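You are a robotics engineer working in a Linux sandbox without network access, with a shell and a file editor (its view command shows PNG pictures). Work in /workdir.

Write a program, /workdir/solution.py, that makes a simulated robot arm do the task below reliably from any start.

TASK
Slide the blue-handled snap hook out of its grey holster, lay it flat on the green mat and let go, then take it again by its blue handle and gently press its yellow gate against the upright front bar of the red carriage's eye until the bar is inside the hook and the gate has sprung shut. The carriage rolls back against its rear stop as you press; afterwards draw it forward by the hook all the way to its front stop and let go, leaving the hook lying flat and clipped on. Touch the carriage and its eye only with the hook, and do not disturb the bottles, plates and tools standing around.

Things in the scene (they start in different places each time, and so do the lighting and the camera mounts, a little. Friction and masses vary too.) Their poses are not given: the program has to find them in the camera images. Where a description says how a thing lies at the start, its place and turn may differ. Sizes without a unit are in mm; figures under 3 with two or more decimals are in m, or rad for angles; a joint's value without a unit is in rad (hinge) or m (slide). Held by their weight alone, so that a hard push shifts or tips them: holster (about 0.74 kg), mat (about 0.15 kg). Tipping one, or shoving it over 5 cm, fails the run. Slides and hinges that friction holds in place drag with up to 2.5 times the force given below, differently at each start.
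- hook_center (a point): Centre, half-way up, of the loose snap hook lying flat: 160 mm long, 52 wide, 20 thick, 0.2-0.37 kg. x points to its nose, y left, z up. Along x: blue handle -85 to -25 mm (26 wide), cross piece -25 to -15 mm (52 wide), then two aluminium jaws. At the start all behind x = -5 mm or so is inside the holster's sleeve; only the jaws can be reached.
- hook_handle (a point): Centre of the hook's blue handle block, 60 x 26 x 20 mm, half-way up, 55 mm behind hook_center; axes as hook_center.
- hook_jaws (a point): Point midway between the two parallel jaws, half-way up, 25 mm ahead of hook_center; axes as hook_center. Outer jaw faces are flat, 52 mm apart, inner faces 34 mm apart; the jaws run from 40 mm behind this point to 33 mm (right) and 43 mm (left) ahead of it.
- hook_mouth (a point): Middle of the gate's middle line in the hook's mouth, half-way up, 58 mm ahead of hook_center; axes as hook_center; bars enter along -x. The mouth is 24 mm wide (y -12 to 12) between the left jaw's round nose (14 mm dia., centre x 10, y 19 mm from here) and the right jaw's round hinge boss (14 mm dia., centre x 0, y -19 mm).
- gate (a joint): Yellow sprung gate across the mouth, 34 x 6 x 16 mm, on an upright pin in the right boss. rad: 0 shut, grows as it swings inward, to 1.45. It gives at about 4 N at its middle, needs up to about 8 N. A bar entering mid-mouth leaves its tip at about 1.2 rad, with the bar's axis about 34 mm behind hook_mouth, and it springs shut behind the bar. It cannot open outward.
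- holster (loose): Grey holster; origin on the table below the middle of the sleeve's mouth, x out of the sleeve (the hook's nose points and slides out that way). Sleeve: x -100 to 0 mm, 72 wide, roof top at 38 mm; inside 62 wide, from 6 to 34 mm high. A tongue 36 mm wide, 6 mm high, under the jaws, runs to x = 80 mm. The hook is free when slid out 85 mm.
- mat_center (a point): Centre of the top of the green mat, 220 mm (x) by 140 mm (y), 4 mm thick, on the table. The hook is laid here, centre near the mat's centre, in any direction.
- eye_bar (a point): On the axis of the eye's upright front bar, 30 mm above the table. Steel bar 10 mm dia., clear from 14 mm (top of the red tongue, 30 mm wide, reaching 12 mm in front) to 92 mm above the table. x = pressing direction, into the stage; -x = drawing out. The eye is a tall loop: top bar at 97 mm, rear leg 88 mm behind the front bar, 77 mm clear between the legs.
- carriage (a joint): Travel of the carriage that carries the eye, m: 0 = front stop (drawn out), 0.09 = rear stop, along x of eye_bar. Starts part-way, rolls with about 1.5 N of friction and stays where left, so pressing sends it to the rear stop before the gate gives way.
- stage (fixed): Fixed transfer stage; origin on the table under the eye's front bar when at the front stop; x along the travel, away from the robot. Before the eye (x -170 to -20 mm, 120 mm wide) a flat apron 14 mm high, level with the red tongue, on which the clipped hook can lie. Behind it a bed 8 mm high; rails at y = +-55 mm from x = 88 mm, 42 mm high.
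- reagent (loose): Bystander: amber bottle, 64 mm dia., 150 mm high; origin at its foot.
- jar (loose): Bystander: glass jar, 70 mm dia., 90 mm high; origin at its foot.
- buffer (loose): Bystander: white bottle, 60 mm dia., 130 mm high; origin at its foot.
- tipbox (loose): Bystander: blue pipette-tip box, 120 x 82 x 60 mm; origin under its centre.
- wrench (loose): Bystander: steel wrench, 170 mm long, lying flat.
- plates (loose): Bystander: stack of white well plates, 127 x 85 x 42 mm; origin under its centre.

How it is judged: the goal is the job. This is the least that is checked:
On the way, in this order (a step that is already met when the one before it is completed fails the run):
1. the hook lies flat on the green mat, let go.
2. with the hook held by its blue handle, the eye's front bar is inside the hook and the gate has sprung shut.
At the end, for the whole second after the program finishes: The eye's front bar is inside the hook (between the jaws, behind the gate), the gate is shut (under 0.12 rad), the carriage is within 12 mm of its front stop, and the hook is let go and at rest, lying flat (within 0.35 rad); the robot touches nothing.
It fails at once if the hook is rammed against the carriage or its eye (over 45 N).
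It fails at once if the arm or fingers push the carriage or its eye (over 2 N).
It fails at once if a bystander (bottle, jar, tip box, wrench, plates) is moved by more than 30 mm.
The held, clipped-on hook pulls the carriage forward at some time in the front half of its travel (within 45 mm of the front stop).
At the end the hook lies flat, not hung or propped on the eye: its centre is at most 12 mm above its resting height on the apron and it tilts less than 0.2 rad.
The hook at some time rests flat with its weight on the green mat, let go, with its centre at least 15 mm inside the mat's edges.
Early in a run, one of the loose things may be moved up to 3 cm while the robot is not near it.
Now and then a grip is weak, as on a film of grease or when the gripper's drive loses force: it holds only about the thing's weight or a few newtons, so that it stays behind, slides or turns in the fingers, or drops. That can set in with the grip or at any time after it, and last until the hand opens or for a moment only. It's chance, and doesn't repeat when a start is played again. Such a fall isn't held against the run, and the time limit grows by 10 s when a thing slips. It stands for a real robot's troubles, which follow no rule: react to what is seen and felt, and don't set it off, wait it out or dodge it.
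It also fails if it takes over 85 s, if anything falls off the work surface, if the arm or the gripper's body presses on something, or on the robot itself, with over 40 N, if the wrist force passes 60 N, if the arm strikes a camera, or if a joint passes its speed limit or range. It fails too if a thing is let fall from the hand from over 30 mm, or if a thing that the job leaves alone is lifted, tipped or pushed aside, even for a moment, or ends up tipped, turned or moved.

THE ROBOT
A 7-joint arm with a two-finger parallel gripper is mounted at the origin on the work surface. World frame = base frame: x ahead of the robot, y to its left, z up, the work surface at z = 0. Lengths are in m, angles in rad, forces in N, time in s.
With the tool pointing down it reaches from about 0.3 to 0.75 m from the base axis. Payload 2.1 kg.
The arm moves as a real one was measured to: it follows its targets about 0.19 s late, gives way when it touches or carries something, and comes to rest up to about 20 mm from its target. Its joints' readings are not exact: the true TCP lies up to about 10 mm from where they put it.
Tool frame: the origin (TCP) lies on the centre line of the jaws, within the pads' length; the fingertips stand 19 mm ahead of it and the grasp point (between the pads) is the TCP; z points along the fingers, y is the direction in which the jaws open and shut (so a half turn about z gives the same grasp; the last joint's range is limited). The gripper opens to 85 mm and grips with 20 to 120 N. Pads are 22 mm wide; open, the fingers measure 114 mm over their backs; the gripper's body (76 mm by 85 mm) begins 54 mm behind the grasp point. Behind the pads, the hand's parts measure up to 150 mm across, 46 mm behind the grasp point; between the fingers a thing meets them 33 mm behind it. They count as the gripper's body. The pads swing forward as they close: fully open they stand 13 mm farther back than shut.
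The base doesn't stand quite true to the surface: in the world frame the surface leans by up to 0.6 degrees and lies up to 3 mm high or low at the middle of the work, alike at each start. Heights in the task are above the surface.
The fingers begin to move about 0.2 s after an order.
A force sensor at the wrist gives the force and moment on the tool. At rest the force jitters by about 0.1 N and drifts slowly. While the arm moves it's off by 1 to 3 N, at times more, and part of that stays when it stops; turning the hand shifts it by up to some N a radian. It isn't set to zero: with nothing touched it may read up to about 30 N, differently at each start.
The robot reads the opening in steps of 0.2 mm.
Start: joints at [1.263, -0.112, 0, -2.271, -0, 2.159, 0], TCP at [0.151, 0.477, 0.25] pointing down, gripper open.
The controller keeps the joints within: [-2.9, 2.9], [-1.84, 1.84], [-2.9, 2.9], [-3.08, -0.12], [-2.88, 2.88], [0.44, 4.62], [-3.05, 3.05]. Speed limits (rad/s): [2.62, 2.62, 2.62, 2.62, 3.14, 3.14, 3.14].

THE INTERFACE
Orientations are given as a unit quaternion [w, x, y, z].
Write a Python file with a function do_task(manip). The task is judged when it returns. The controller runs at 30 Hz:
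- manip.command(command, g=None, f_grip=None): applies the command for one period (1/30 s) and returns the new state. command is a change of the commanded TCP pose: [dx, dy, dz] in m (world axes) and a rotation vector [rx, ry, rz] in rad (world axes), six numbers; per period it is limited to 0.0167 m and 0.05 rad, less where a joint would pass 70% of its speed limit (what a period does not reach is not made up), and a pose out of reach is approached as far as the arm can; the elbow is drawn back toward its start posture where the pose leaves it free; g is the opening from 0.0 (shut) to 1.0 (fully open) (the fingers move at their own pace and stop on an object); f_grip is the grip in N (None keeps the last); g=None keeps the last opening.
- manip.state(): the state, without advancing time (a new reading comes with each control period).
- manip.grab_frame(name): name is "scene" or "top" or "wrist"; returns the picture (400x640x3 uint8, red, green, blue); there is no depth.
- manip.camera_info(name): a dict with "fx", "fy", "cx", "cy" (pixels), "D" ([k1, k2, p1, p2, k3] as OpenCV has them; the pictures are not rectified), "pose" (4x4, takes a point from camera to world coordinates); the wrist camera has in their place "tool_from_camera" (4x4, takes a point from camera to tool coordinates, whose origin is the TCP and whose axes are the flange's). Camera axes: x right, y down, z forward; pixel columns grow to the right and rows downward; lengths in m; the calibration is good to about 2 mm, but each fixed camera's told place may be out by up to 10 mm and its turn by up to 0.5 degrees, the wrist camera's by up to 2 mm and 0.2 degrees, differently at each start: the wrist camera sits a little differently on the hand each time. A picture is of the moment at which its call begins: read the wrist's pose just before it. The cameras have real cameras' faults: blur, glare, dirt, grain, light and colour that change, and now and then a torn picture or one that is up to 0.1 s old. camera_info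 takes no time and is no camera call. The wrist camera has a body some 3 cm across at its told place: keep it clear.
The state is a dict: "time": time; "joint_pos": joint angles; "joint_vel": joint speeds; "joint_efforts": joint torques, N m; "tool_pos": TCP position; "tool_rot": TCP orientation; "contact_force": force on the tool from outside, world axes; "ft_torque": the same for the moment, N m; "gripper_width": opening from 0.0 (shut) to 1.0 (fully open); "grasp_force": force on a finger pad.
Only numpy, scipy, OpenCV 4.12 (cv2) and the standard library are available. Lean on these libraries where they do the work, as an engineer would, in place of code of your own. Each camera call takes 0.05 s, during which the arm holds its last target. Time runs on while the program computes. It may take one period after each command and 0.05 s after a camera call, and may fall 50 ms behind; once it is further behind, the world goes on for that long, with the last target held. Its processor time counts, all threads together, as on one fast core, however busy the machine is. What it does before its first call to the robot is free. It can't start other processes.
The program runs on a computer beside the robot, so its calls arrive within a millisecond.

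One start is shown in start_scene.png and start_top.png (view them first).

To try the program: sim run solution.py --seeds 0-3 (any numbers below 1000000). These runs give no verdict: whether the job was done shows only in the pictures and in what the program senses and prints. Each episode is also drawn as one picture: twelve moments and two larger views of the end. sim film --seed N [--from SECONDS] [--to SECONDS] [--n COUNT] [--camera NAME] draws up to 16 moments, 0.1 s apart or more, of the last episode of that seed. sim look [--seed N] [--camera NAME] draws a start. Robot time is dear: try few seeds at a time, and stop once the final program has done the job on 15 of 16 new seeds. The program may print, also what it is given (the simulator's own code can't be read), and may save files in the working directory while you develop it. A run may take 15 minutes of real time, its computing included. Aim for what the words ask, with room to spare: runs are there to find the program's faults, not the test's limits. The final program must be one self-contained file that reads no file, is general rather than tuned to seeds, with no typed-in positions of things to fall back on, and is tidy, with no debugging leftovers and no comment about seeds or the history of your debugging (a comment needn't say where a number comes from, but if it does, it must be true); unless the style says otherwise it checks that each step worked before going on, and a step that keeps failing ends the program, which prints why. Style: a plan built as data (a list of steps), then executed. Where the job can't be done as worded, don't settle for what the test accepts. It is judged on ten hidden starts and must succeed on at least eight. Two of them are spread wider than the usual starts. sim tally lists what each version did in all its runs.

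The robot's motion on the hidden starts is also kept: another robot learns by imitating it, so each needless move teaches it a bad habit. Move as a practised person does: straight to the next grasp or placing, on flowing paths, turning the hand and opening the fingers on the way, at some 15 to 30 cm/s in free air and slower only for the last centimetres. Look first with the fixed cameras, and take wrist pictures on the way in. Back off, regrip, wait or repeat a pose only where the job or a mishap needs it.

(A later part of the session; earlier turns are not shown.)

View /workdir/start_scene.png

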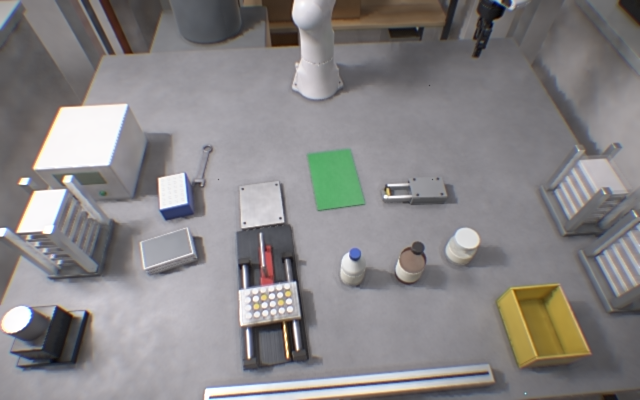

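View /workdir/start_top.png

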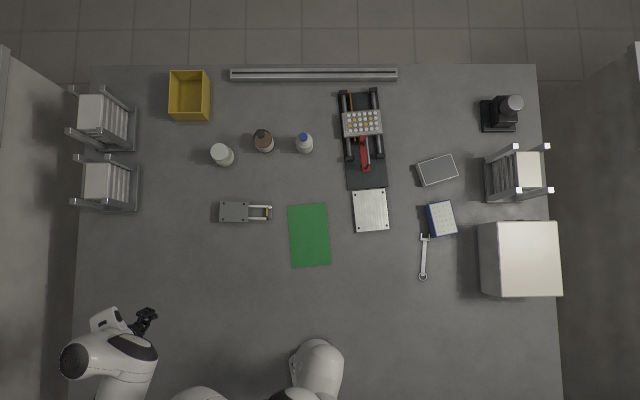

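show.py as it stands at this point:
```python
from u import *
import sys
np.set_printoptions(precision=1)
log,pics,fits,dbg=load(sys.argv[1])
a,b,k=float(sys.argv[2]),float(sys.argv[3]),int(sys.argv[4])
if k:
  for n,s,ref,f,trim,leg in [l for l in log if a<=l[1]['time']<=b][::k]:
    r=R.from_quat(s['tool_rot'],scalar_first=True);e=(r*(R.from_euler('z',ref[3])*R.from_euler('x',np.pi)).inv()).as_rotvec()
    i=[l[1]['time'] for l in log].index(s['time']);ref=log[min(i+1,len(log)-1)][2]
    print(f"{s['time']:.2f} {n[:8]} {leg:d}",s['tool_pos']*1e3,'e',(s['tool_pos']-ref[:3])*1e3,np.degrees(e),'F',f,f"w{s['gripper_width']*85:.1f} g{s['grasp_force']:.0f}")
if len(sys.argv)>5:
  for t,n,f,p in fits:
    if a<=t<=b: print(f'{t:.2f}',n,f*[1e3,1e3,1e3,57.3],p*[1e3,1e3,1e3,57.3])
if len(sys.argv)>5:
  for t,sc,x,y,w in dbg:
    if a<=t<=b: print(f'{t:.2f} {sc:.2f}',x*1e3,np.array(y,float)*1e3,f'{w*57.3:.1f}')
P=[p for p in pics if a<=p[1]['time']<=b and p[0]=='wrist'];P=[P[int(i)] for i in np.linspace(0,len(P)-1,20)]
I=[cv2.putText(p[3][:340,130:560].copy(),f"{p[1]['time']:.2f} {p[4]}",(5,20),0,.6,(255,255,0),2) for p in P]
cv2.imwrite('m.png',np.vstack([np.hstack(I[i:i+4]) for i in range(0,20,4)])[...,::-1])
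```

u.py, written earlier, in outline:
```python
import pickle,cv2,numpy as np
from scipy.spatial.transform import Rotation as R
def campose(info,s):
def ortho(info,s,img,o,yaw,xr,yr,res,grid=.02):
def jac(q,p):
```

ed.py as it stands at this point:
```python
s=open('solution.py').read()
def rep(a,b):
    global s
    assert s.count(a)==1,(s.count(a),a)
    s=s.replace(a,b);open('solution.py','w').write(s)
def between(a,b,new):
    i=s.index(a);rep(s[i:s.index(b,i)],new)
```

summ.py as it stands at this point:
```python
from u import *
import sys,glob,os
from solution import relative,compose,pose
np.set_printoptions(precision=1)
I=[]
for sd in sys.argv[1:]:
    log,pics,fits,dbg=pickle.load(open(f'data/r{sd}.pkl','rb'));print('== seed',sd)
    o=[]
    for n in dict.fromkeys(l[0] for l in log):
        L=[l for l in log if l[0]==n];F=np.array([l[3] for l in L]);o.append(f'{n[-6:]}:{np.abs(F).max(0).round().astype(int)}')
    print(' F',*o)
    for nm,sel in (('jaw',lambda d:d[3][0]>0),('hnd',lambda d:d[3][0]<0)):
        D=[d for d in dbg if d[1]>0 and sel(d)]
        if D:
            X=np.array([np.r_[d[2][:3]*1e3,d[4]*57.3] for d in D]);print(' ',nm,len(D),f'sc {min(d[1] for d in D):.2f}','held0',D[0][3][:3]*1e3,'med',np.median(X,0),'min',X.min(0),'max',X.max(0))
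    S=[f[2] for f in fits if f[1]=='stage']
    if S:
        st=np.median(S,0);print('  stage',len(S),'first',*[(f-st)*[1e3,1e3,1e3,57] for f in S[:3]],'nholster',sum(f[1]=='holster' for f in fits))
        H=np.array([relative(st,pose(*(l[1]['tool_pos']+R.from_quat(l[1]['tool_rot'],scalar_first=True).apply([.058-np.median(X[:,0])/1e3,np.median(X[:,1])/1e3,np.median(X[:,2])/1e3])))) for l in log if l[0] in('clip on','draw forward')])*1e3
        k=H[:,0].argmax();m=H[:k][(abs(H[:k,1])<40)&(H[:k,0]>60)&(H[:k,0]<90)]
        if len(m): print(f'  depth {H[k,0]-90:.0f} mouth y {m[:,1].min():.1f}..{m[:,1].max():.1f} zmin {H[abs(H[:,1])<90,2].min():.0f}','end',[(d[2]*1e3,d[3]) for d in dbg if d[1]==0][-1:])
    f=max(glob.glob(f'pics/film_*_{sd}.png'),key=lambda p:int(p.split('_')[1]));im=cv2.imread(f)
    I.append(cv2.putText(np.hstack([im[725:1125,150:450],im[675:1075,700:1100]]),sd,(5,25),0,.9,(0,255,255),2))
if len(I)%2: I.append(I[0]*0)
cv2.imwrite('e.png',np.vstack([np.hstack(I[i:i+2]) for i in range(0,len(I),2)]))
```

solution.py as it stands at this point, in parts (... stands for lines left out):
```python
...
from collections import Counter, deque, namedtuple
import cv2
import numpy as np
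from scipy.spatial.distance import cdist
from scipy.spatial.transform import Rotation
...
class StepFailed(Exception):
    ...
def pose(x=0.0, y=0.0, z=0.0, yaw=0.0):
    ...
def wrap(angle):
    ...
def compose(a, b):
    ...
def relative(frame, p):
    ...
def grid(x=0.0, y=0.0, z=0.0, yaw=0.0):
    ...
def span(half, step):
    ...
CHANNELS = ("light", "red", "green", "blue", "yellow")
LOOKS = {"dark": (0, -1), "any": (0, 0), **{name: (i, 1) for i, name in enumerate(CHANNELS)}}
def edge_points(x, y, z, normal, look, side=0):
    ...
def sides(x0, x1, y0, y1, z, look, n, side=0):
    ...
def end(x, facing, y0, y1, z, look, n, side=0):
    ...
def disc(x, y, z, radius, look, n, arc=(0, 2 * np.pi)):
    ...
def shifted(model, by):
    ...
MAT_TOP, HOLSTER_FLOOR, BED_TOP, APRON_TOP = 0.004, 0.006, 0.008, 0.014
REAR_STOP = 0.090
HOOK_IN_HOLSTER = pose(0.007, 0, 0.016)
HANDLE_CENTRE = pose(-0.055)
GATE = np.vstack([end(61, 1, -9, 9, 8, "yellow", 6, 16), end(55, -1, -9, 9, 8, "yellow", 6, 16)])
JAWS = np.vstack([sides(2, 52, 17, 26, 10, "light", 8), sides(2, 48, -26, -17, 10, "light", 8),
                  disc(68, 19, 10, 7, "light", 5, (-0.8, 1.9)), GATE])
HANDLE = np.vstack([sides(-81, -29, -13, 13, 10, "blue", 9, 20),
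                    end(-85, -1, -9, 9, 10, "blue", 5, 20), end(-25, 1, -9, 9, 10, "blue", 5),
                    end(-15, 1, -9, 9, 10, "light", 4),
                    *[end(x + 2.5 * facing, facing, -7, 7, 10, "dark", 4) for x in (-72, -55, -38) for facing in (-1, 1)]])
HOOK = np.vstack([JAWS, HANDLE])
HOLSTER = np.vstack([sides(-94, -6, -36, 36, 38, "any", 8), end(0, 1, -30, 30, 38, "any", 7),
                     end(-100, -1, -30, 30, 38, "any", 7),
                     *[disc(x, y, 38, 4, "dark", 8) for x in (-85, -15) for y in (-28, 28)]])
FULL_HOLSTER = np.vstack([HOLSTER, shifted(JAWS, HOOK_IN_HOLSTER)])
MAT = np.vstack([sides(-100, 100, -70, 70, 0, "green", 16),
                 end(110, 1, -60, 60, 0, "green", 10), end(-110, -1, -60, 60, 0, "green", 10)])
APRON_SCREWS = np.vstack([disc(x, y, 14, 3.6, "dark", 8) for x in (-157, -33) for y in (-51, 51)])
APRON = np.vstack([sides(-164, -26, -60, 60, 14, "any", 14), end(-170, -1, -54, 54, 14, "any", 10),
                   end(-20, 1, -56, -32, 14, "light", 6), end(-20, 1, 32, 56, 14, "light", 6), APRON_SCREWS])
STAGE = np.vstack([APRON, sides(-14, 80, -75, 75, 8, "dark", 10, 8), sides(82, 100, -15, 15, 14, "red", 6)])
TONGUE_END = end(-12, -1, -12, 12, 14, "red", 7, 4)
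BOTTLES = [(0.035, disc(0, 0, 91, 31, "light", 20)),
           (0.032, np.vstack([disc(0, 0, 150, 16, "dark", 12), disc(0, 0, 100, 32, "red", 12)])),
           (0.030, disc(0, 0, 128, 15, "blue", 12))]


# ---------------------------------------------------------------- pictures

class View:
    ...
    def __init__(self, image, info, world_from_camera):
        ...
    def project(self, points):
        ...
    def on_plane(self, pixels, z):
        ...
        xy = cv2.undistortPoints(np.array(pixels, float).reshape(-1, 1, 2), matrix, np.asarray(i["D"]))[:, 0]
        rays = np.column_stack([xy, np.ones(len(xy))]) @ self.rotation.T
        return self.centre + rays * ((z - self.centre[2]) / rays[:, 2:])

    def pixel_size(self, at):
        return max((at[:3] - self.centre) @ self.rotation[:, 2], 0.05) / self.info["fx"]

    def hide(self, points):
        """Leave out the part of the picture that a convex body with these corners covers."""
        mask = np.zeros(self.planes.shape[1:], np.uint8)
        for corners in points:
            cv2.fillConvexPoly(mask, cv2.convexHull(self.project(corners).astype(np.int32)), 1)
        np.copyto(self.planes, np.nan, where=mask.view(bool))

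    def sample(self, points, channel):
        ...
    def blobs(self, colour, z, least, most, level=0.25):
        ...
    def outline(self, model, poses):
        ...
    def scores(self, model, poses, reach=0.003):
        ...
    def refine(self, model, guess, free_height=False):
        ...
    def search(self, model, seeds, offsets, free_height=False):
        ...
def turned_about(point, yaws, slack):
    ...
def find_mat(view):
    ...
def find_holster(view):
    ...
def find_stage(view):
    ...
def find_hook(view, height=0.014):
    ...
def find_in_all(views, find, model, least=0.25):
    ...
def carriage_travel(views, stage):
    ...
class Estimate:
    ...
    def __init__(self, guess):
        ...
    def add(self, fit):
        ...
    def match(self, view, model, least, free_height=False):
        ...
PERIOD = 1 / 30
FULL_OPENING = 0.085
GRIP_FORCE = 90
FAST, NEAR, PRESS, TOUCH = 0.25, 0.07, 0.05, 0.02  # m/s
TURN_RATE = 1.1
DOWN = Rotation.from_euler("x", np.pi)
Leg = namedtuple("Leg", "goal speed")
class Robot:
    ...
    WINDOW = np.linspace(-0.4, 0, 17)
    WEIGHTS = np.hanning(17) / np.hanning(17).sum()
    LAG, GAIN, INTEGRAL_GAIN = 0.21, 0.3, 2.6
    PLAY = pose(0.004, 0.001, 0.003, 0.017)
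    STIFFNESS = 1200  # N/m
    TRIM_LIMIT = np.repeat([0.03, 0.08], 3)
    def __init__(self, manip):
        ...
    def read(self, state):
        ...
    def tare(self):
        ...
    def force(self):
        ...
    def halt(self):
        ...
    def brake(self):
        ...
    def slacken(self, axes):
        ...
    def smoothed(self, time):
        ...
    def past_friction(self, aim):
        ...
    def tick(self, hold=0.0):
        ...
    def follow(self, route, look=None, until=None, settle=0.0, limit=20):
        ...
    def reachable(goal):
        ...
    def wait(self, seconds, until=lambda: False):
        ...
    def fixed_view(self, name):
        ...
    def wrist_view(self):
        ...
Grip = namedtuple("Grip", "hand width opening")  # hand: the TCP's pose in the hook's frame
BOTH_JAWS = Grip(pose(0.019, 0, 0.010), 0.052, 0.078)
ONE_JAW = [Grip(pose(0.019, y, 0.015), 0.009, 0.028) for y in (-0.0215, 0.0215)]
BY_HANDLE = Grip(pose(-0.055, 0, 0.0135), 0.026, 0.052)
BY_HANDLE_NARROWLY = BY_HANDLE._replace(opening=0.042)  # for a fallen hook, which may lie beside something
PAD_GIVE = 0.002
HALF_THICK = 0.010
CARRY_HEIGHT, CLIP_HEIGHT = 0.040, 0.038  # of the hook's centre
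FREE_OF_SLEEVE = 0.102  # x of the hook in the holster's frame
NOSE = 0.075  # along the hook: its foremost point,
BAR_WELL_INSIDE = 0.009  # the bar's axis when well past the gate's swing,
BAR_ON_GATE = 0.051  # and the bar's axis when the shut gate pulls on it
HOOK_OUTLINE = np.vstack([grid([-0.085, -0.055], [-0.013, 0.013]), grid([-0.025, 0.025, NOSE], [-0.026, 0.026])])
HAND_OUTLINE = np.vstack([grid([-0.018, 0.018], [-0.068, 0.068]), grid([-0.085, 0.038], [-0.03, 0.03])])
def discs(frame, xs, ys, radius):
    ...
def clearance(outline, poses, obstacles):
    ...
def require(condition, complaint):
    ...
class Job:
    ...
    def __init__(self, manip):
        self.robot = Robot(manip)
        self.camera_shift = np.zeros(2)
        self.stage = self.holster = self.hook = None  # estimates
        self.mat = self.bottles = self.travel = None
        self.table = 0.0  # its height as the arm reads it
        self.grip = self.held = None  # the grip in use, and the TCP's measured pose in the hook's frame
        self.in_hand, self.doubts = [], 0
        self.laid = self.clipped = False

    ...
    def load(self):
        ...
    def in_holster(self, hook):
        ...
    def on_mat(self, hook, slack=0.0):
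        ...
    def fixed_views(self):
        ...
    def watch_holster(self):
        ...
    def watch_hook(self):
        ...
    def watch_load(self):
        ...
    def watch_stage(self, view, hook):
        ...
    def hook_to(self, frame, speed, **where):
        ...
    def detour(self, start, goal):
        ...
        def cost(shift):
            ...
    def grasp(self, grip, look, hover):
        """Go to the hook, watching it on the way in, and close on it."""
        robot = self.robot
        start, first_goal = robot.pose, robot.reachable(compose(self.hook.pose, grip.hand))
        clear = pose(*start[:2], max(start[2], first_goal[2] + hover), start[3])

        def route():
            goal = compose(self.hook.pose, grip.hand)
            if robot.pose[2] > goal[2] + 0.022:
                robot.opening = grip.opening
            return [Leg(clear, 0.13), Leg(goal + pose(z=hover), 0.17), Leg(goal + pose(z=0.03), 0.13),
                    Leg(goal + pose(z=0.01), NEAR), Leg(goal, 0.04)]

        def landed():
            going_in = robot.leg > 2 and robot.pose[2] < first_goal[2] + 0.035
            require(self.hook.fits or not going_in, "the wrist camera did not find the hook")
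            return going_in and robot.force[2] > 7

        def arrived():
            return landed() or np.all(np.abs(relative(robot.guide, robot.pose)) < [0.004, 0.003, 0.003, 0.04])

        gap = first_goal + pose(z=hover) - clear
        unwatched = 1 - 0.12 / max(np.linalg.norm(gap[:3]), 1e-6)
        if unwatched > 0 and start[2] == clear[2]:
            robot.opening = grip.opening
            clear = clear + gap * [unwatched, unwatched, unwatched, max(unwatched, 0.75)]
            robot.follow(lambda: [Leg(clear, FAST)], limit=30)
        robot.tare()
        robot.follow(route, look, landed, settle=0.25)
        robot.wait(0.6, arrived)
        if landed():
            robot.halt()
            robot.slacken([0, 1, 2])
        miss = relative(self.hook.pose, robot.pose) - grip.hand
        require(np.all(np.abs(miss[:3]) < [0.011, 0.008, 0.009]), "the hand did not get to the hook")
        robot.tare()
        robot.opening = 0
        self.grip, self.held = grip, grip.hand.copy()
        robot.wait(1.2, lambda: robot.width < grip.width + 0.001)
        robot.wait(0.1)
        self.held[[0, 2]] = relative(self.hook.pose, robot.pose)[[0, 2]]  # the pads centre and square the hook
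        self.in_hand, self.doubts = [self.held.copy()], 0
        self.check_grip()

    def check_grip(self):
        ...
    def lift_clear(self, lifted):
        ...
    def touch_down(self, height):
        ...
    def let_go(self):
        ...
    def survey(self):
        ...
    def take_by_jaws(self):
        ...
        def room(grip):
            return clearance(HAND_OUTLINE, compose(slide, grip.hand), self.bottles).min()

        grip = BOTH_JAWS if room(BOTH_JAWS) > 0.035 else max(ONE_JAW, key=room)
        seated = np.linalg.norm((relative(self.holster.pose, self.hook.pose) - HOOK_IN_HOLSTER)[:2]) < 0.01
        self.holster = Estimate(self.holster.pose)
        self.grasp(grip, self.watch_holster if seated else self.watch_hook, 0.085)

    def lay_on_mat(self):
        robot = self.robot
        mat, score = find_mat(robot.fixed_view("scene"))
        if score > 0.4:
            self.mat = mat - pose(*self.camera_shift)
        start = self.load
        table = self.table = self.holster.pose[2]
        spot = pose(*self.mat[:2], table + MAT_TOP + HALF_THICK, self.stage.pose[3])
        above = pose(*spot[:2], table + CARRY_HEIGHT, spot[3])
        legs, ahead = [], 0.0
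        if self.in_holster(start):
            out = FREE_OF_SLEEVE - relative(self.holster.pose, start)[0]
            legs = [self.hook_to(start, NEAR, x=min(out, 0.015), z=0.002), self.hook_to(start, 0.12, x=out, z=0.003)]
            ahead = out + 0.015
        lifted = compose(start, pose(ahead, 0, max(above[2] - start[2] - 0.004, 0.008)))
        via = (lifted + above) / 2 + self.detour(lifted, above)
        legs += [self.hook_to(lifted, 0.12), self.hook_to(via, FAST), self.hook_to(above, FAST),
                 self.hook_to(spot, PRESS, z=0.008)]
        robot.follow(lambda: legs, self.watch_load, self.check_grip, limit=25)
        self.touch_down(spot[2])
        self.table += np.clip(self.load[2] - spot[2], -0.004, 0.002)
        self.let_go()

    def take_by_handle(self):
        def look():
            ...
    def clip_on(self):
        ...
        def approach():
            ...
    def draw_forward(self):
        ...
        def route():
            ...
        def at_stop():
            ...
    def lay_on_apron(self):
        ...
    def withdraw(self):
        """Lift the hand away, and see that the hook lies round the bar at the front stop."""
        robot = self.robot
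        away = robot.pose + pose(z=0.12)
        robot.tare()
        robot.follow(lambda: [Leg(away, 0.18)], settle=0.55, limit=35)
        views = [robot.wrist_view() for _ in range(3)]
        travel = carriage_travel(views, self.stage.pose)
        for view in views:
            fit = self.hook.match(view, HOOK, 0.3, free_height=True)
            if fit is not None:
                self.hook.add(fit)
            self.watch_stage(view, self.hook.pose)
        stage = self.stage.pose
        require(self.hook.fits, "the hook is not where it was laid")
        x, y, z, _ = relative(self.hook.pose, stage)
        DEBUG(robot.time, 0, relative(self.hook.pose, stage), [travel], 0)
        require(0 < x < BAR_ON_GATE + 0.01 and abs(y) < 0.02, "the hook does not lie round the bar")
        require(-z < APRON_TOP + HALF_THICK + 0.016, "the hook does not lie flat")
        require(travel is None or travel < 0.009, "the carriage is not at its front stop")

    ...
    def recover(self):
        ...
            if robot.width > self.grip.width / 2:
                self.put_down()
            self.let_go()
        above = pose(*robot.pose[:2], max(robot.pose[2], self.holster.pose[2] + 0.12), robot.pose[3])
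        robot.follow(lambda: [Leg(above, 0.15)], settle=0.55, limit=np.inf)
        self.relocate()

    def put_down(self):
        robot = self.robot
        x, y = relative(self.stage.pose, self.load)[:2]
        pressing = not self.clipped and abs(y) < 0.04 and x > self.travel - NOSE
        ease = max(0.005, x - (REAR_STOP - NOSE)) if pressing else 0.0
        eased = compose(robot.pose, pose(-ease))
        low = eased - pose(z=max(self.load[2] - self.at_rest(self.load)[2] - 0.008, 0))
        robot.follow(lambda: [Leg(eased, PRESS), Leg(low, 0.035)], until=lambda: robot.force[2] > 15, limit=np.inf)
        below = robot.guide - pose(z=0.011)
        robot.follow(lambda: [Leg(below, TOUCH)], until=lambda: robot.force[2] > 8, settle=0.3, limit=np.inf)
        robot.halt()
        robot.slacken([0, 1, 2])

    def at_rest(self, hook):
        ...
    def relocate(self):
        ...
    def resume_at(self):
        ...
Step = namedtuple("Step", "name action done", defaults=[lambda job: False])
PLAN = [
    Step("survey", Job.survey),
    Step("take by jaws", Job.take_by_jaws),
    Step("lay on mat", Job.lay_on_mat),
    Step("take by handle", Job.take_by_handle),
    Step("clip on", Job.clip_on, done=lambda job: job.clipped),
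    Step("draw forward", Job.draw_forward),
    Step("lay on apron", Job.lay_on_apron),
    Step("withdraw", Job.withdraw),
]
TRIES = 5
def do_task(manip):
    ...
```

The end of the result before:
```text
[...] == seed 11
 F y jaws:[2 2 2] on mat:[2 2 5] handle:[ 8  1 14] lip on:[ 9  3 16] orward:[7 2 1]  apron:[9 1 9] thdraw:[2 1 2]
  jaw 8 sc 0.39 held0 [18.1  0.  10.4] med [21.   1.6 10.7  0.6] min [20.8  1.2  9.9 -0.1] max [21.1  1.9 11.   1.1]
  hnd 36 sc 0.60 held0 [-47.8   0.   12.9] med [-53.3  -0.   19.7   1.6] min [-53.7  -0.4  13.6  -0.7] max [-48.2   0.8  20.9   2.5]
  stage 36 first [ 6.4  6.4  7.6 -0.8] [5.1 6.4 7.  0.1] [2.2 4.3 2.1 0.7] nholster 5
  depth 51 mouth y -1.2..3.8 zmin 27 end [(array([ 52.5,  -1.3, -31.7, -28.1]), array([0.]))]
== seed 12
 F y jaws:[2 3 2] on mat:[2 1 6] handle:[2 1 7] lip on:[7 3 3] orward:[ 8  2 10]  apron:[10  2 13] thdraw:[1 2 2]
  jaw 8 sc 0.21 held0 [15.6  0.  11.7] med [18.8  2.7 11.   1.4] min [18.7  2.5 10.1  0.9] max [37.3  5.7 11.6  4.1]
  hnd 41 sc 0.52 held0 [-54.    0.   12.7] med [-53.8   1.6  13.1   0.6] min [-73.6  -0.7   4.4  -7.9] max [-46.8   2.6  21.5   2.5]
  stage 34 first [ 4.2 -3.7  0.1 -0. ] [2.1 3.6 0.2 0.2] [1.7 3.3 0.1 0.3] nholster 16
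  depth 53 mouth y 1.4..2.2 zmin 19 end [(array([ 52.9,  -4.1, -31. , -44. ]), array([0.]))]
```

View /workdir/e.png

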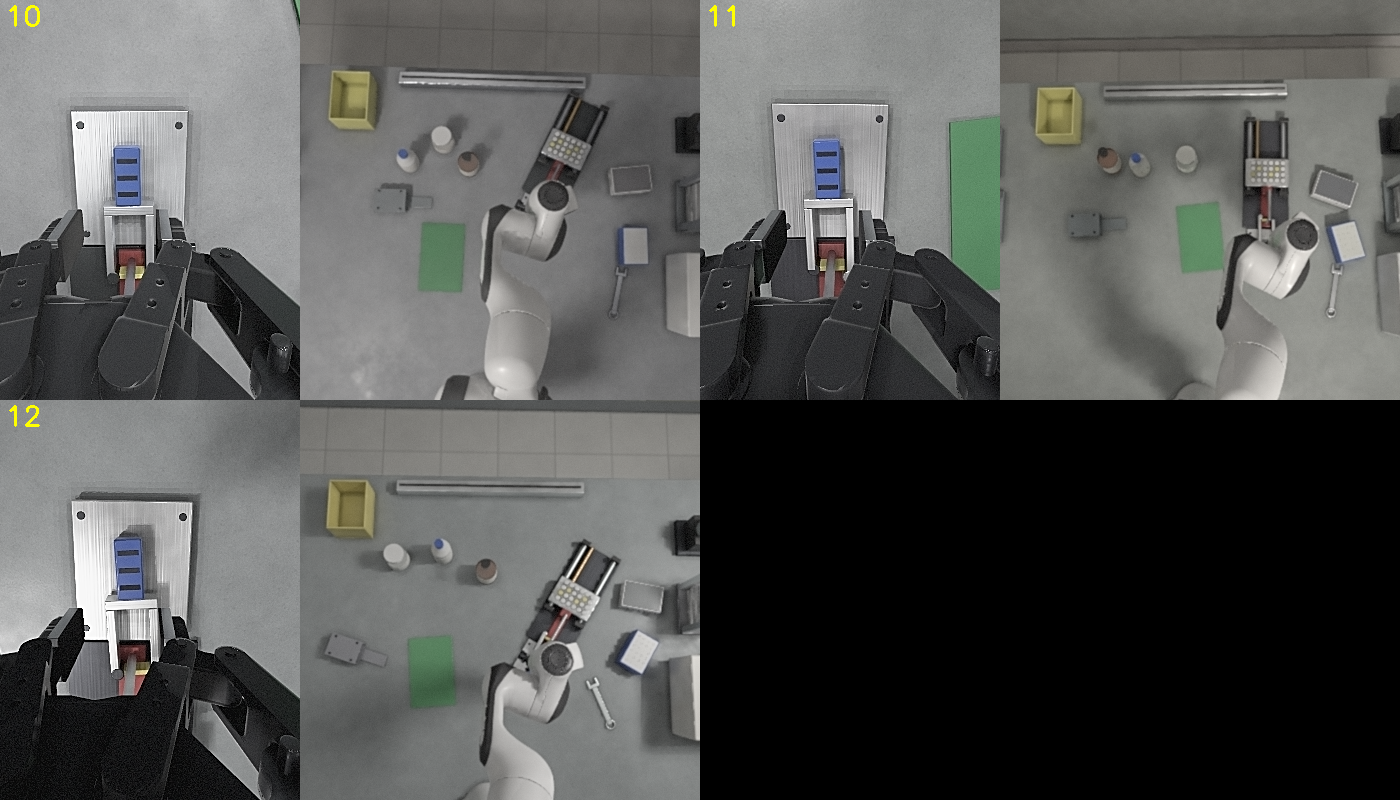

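```bash
cd /workdir; python3 show.py 11 8.8 12.3 4 f| grep -v '^[0-9.]* hook'; python3 show.py 12 16.6 17.7 4;python3 show.py 10 14.8 15.7 4; python3 - <<'E'
from u import *
log=load(9)[0]
t=np.array([l[1]['time'] for l in log]);P=np.array([l[1]['tool_pos'] for l in log]);v=np.linalg.norm(np.diff(P,axis=0),axis=1)/np.diff(t)
im=np.full((500,1700,3),255,'u1')
for k in range(5): cv2.line(im,(0,480-k*110),(1700,480-k*110),(200,200,200));cv2.putText(im,f'{k/10}',(0,478-k*110),0,.5,(0,0,0))
for k in range(24): cv2.putText(im,str(k),(k*70,497),0,.5,(0,0,0))
cv2.polylines(im,[np.c_[t[1:]*70,480-v*1100].astype('i4')],False,(0,0,255));cv2.polylines(im,[np.c_[t*70,480-P[:,2]*1100].astype('i4')],False,(255,0,0));cv2.imwrite('m.png',im)
E
```

View /workdir/m.png

```text
8.82 lay on m 0 [529.9 -15.4  32.7] e [-6.7  3.   1.6] [ 0.3 -0.1  0.9] F [-0.1  0.7 -0.3] w49.9 g97
8.95 lay on m 0 [530.4 -15.3  28.5] e [-6.1  3.   0. ] [ 0.3 -0.   0.9] F [-0.2  0.3 -0. ] w49.9 g97
9.08 lay on m 0 [532.7 -16.4  26. ] e [-3.9  1.9  0.2] [ 0.3 -0.   0.8] F [-0.2  0.8 -0.4] w49.9 g98
9.22 lay on m 0 [535.6 -18.   26.1] e [-1.   0.4  3. ] [ 0.2 -0.2  0.7] F [-0.1  0.3  0.3] w49.9 g97
9.35 lay on m 0 [537.1 -18.8  26.2] e [ 1.  -0.4  0.1] [ 0.2 -0.3 -0. ] F [-1.2  1.1  5.3] w49.9 g97
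9.48 lay on m 0 [537.9 -18.3  26.6] e [1.7 0.  0.5] [ 0.2 -0.4  0. ] F [ 0.2  0.9 -0.1] w53.4 g0
9.67 take by  0 [539.8 -17.9  27.8] e [3.7 0.5 1.7] [ 0.1 -0.6  0.1] F [-0.1 -0.1  0.3] w77.5 g0
9.80 take by  0 [540.9 -18.   28.7] e [4.7 0.3 0.9] [ 0.1 -0.7  0.1] F [-0.2 -0.1  0.3] w78.0 g0
9.98 take by  1 [543.  -18.5  38.2] e [ 6.3 -0.2 -0. ] [-0.  -0.6  0.1] F [-0.9 -0.6 -0. ] w78.0 g0
10.17 take by  1 [542.4 -19.1  58.8] e [ 6.8 -0.9 -1.2] [-0.2 -0.4  0.1] F [ 0.4 -0.5  0.3] w78.0 g0
10.30 take by  2 [534.6 -19.3  70.8] e [18.  -1.2  1.9] [-0.3 -0.4 -0. ] F [ 2.2 -0.5  0.5] w78.0 g0
10.48 take by  3 [500.1 -18.8  72.5] e [ 5.8 -0.7  3.3] [-0.5  1.  -0.2] F [0.1 0.5 1. ] w58.2 g0
10.67 take by  4 [467.1 -18.4  63.3] e [-0.7 -0.1 -2.6] [-0.5  1.1  0. ] F [1.1 0.3 0.9] w52.0 g0
10.80 take by  4 [454.8 -18.3  54.4] e [-7.4  0.4  2.1] [-0.4  0.7  0.1] F [-1.2 -0.3 -0.2] w52.0 g0
10.98 take by  4 [452.8 -18.4  48.9] e [-9.5  0.2  5.8] [-0.3  0.  -0. ] F [-0.5 -0.3  0.3] w52.0 g0
11.17 take by  4 [453.2 -18.   40.3] e [-8.3  0.4  6. ] [-0.1 -0.2 -0.1] F [-0.  -0.3  0.6] w52.0 g0
11.30 take by  4 [452.4 -17.7  33.1] e [-6.4  0.2  2.3] [-0.1 -0.  -0.1] F [-0.2 -0.3  0.4] w52.0 g0
11.43 take by  4 [455.7 -17.4  29.1] e [-2.6 -0.3 -0.2] [-0.   0.1 -0.1] F [-0.7 -0.2  0.2] w52.0 g0
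11.57 take by  4 [465.1 -16.8  29.1] e [ 3.8 -0.6 -0.1] [-0.  -0.4  0. ] F [ 0.1 -0.  -0.4] w52.0 g0
11.70 take by  4 [470.2 -16.1  29. ] e [ 7.5 -0.3 -0.2] [ 0.  -0.7  0.1] F [ 1.  -0.4  0. ] w52.0 g0
11.83 take by  4 [470.  -15.7  28.3] e [ 7.4  0.1 -0.9] [ 0.  -0.6  0.1] F [ 0.5 -0.4  0.1] w33.9 g0
11.97 take by  4 [470.2 -15.6  28.9] e [ 7.5  0.2 -0.3] [ 0.  -0.6  0.1] F [ 0.4 -0.3  0.3] w23.9 g89
12.15 clip on 0 [469.9 -15.6  28.6] e [ 7.3  0.2 -0.6] [ 0.  -0.6  0.1] F [-0.  -0.3  3.5] w23.9 g90
12.28 clip on 0 [469.8 -15.6  28.6] e [ 6.9  0.2 -1.4] [ 0.  -0.6  0.1] F [ 0.3 -0.1  3.7] w23.9 g90
12.03 0.70 [-48.2  -0.4  13.6   0. ] [-47.8   0.   12.9   0. ] 0.7
12.28 0.70 [-48.3  -0.   13.7   0. ] [-48.   -0.2  12.9   0. ] -0.7
16.61 take by  4 [362.8 206.7  48.9] e [-7.4 -2.2  6.2] [ 0.  -0.   0.2] F [-0.1  0.9  0.5] w52.0 g0
16.79 take by  4 [364.7 206.1  37.1] e [-5.8 -3.2  2.9] [ 0.2  0.1 -0.8] F [ 0.5 -0.1  0.4] w52.0 g0
16.93 take by  4 [368.1 207.8  31.1] e [-2.8 -2.5  0.2] [ 0.2  0.3 -1.2] F [-0.1 -0.1  0.4] w52.0 g0
17.06 take by  4 [371.6 211.2  28.8] e [ 0.5  0.1 -1.5] [ 0.2  0.3 -1.1] F [ 0.   0.  -0.1] w52.0 g0
17.19 take by  4 [373.2 213.9  28.8] e [ 2.2  2.1 -1.5] [ 0.3  0.2 -0.9] F [-0.2  0.2 -0.2] w52.0 g0
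17.32 take by  4 [373.1 214.6  28.9] e [ 2.1  2.6 -1.4] [ 0.2  0.1 -0.7] F [-0.2  0.1  0.1] w33.9 g0
17.46 take by  4 [373.8 214.9  29.7] e [ 2.8  2.9 -0.6] [ 0.2 -0.  -0.6] F [-0.5 -1.   1.1] w23.6 g90
17.64 clip on 0 [373.6 214.6  29.3] e [ 2.6  2.7 -1. ] [ 0.1 -0.  -0.5] F [-0.4  0.1 -0.6] w23.6 g91
14.82 take by  4 [377.4 172.1  38.8] e [-6.1 -2.8  2.1] [ 0.2  0.1 -0.4] F [-0.1 -0.1 -0.8] w52.0 g0
14.96 take by  4 [380.1 173.8  33. ] e [-3.4 -2.5 -0.4] [ 0.2  0.3 -0.6] F [ 0.5 -0.2 -1. ] w52.0 g0
15.09 take by  4 [383.1 177.   31.2] e [-0.2 -0.4 -1.7] [ 0.3  0.3 -0.6] F [0. 0. 0.] w52.0 g0
15.22 take by  4 [384.4 179.8  31.5] e [ 1.5  1.3 -1.4] [ 0.3  0.1 -0.5] F [0.2 0.1 0.3] w52.0 g0
15.36 take by  4 [384.3 180.5  31.6] e [ 1.4  1.9 -1.3] [ 0.2  0.1 -0.4] F [-0.5  0.1  0.2] w38.7 g0
15.49 take by  4 [385.1 180.6  32.4] e [ 2.2  1.9 -0.5] [ 0.2 -0.1 -0.3] F [-0.2 -0.1  0.5] w23.4 g89
15.68 clip on 0 [384.9 180.3  32. ] e [ 2.1  1.7 -0.8] [ 0.1 -0.  -0.2] F [-0.6 -0.3  1. ] w23.4 g89
```

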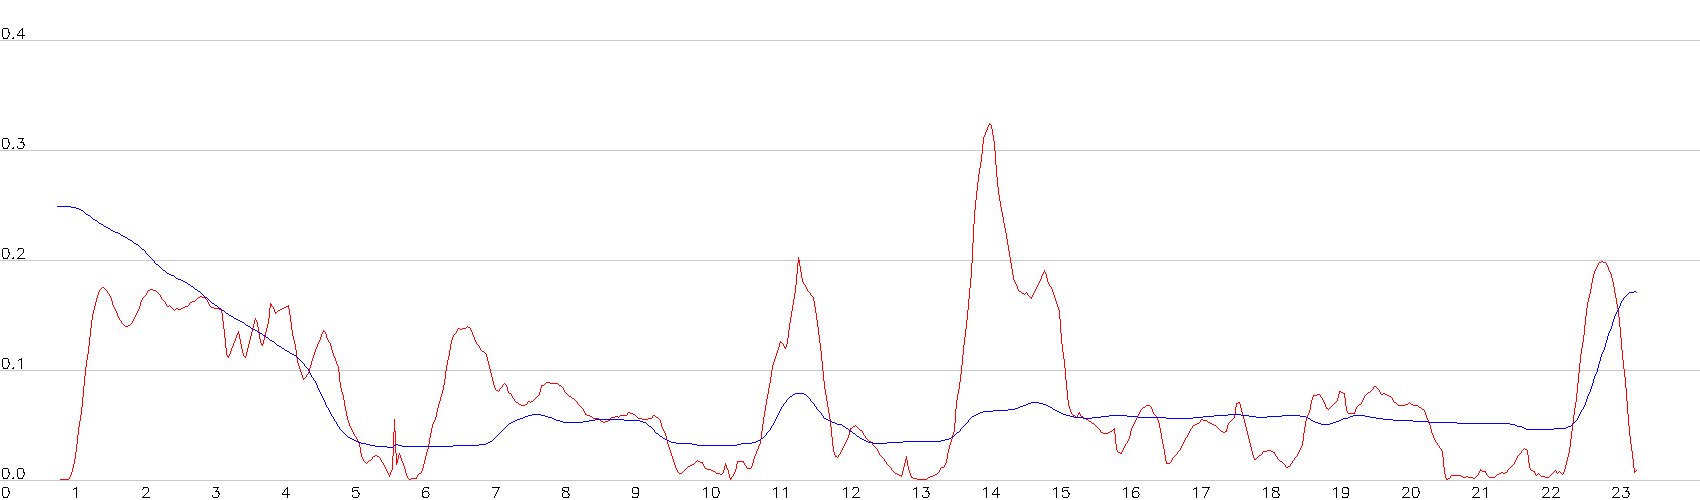

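```bash
cd /workdir; python3 - <<'E'
from ed import *
rep('''            return [Leg(clear, 0.13), Leg(goal + pose(z=hover), 0.17), Leg(goal + pose(z=0.03), 0.13),
                    Leg(goal + pose(z=0.01), NEAR), Leg(goal, 0.04)]
''','''            slant = 0.12 * (clear - goal)[:2]
            return [Leg(clear, 0.13), Leg(goal + pose(*slant, hover), 0.17), Leg(goal + pose(*slant / 2, 0.03), 0.13),
                    Leg(goal + pose(*slant / 8, 0.01), NEAR), Leg(goal, 0.04)]

        def within(height):
            return robot.leg > 2 and robot.pose[2] < first_goal[2] + height
''')
rep('''            going_in = robot.leg > 2 and robot.pose[2] < first_goal[2] + 0.035
            require(self.hook.fits or not going_in, "the wrist camera did not find the hook")
            return going_in and''','''            require(self.hook.fits or not within(0.035), "the wrist camera did not find the hook")
            return within(0.035) and''')
rep('robot.follow(route, look, landed,','robot.follow(route, lambda: within(0.022) or look(), landed,')
rep('''        unwatched = 1 - 0.12 / max(np.linalg.norm(gap[:3]), 1e-6)
''','''        unwatched = 1 - 0.12 / max(np.linalg.norm(gap[:3]), 1e-6)  # share of the way with the hook still out of view
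''')
rep('''first_goal[2] + hover), start[3])
''','''first_goal[2] + hover), start[3])  # straight above the start
''')
rep('''        robot.follow(lambda: [Leg(away, 0.18)]''','''        robot.opening = BY_HANDLE.opening
        robot.follow(lambda: [Leg(away, 0.18)]''')
rep('''        self.in_hand, self.doubts = [], 0
''','''        self.in_hand, self.doubts = [], 0  # measurements of held, and pictures that disagree with them
''')
rep('''    def lay_on_mat(self):
''','''    def lay_on_mat(self):
        """Slide the hook out, turn it to the stage's direction on the way and set it down in the middle of the mat."""
''')
rep('''    def put_down(self):
''','''    def put_down(self):
        """Lower the hook where it is, first backing off if its gate is being pressed."""
''')
rep('BOTTLES = [','# Each bottle\'s radius, and the model of its top.\nBOTTLES = [')
rep('''    def hide(self, points):
        """Leave out the part of the picture that a convex body with these corners covers."""''','''    def hide(self, bodies):
        """Leave out the parts of the picture covered by convex bodies, each given by its corners."""''')
rep('for corners in points:','for corners in bodies:')
import ed
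open('solution_dbg.py','w').write(ed.s)
open('solution.py','w').write(''.join(l for l in ed.s.splitlines(True) if 'DEBUG(' not in l))
E
awk 'length>120{print FNR": "length}' solution.py; sed -n '1,110p' solution.py; sim run solution.py --seeds 1000-1003
cat > ends.py <<'E'
import sys,glob,cv2,numpy as np
I=[]
for sd in range(int(sys.argv[1]),int(sys.argv[2])+1):
    f=max(glob.glob(f'pics/film_*_{sd}.png'),key=lambda p:int(p.split('_')[1]));im=cv2.imread(f)
    I.append(cv2.putText(np.hstack([np.vstack([im[25:225,:300],im[475:675,900:]]),im[725:1125,170:420],im[675:1075,720:1080]]),str(sd),(5,25),0,.9,(0,255,255),2))
if len(I)%2: I.append(I[0]*0)
cv2.imwrite('e.png',np.vstack([np.hstack(I[i:i+2]) for i in range(0,len(I),2)]))
E
python3 ends.py 1000 1003
```

View /workdir/e.png

```text
94: 123
192: 122
715: 121
"""Take the snap hook from its holster, regrip it on the mat, clip it to the carriage and draw that forward.

Poses are arrays [x, y, z, yaw] in m and rad. The hand always points down, with its x axis toward
the hook's nose, so that the wrist camera looks at the work from behind the fingers.
"""
from collections import Counter, deque, namedtuple

import cv2
import numpy as np
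from scipy.spatial.distance import cdist
from scipy.spatial.transform import Rotation

cv2.setNumThreads(1)


class StepFailed(Exception):
    """A step did not have the effect that it should have."""


# ---------------------------------------------------------------- poses

def pose(x=0.0, y=0.0, z=0.0, yaw=0.0):
    return np.array([x, y, z, yaw], float)


def wrap(angle):
    return (angle + np.pi) % (2 * np.pi) - np.pi


def compose(a, b):
    """Pose b, given in frame a, in a's parent frame. Either may be a stack of poses."""
    c, s = np.cos(a[..., 3]), np.sin(a[..., 3])
    return np.stack([a[..., 0] + c * b[..., 0] - s * b[..., 1], a[..., 1] + s * b[..., 0] + c * b[..., 1],
                     a[..., 2] + b[..., 2], a[..., 3] + b[..., 3]], -1)


def relative(frame, p):
    """Pose p as seen from frame."""
    d = p - frame
    return np.append(compose(pose(yaw=-frame[3]), d)[:3], wrap(d[3]))


def grid(x=0.0, y=0.0, z=0.0, yaw=0.0):
    return np.stack(np.meshgrid(x, y, z, yaw, indexing="ij"), -1).reshape(-1, 4)


def span(half, step):
    n = round(half / step)
    return np.arange(-n, n + 1) * step


# ---------------------------------------------------------------- edge models
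# A model has one row per edge point: x, y, z, direction of the outward normal, the height of the
# side face below it if that has the top's colour, the picture channel, and the sign of the contrast.

CHANNELS = ("light", "red", "green", "blue", "yellow")
LOOKS = {"dark": (0, -1), "any": (0, 0), **{name: (i, 1) for i, name in enumerate(CHANNELS)}}


def edge_points(x, y, z, normal, look, side=0):
    return np.column_stack(np.broadcast_arrays(x / 1e3, y / 1e3, z / 1e3, normal, side / 1e3, *LOOKS[look]))


def sides(x0, x1, y0, y1, z, look, n, side=0):
    """The two edges of a strip that runs along x (mm)."""
    x = np.linspace(x0, x1, n)
    return np.vstack([edge_points(x, y0, z, -np.pi / 2, look, side), edge_points(x, y1, z, np.pi / 2, look, side)])


def end(x, facing, y0, y1, z, look, n, side=0):
    """An edge across x (mm) that faces ahead (1) or back (-1)."""
    return edge_points(x, np.linspace(y0, y1, n), z, np.arccos(facing), look, side)


def disc(x, y, z, radius, look, n, arc=(0, 2 * np.pi)):
    a = np.linspace(*arc, n, endpoint=False)
    return edge_points(x + radius * np.cos(a), y + radius * np.sin(a), z, a, look)


def shifted(model, by):
    return np.hstack([compose(by, model[:, :4]), model[:, 4:]])


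MAT_TOP, HOLSTER_FLOOR, BED_TOP, APRON_TOP = 0.004, 0.006, 0.008, 0.014
REAR_STOP = 0.090
HOOK_IN_HOLSTER = pose(0.007, 0, 0.016)
HANDLE_CENTRE = pose(-0.055)
GATE = np.vstack([end(61, 1, -9, 9, 8, "yellow", 6, 16), end(55, -1, -9, 9, 8, "yellow", 6, 16)])
JAWS = np.vstack([sides(2, 52, 17, 26, 10, "light", 8), sides(2, 48, -26, -17, 10, "light", 8),
                  disc(68, 19, 10, 7, "light", 5, (-0.8, 1.9)), GATE])
HANDLE = np.vstack([sides(-81, -29, -13, 13, 10, "blue", 9, 20),
                    end(-85, -1, -9, 9, 10, "blue", 5, 20), end(-25, 1, -9, 9, 10, "blue", 5),
                    end(-15, 1, -9, 9, 10, "light", 4),
                    *[end(x + 2.5 * facing, facing, -7, 7, 10, "dark", 4) for x in (-72, -55, -38) for facing in (-1, 1)]])
HOOK = np.vstack([JAWS, HANDLE])
HOLSTER = np.vstack([sides(-94, -6, -36, 36, 38, "any", 8), end(0, 1, -30, 30, 38, "any", 7),
                     end(-100, -1, -30, 30, 38, "any", 7),
                     *[disc(x, y, 38, 4, "dark", 8) for x in (-85, -15) for y in (-28, 28)]])
FULL_HOLSTER = np.vstack([HOLSTER, shifted(JAWS, HOOK_IN_HOLSTER)])
MAT = np.vstack([sides(-100, 100, -70, 70, 0, "green", 16),
                 end(110, 1, -60, 60, 0, "green", 10), end(-110, -1, -60, 60, 0, "green", 10)])
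APRON_SCREWS = np.vstack([disc(x, y, 14, 3.6, "dark", 8) for x in (-157, -33) for y in (-51, 51)])
APRON = np.vstack([sides(-164, -26, -60, 60, 14, "any", 14), end(-170, -1, -54, 54, 14, "any", 10),
                   end(-20, 1, -56, -32, 14, "light", 6), end(-20, 1, 32, 56, 14, "light", 6), APRON_SCREWS])
STAGE = np.vstack([APRON, sides(-14, 80, -75, 75, 8, "dark", 10, 8), sides(82, 100, -15, 15, 14, "red", 6)])
TONGUE_END = end(-12, -1, -12, 12, 14, "red", 7, 4)
# Each bottle's radius, and the model of its top.
BOTTLES = [(0.035, disc(0, 0, 91, 31, "light", 20)),
           (0.032, np.vstack([disc(0, 0, 150, 16, "dark", 12), disc(0, 0, 100, 32, "red", 12)])),
           (0.030, disc(0, 0, 128, 15, "blue", 12))]
seed 1000: ran (23.56 s, 0.51 s of it while the program computed)
  peaks (forces smoothed over 0.04 s; joint_speed as a share of its limit): {'wrist_N': 10.31, 'joint_speed': 0.43}
  printed:
    Done: the hook lies clipped on, with the carriage at its front stop.
seed 1001: ran (24.67 s, 0.65 s of it while the program computed)
  peaks (forces smoothed over 0.04 s; joint_speed as a share of its limit): {'wrist_N': 10.51, 'joint_speed': 0.38}
  printed:
    Done: the hook lies clipped on, with the carriage at its front stop.
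seed 1002: ran (28.39 s, 0.51 s of it while the program computed)
  peaks (forces smoothed over 0.04 s; joint_speed as a share of its limit): {'wrist_N': 13.32, 'joint_speed': 0.54}
  printed:
    'lay on mat' failed: the hook has slipped in the fingers
    Done: the hook lies clipped on, with the carriage at its front stop.
seed 1003: ran (22.78 s, 0.43 s of it while the program computed)
  peaks (forces smoothed over 0.04 s; joint_speed as a share of its limit): {'wrist_N': 13.03, 'joint_speed': 0.44}
  printed:
    Done: the hook lies clipped on, with the carriage at its front stop.
seed 1000 drawn, picture: /workdir/pics/film_54_1000.png
seed 1001 drawn, picture: /workdir/pics/film_54_1001.png
seed 1002 drawn, picture: /workdir/pics/film_54_1002.png
seed 1003 drawn, picture: /workdir/pics/film_54_1003.png
4 run
```

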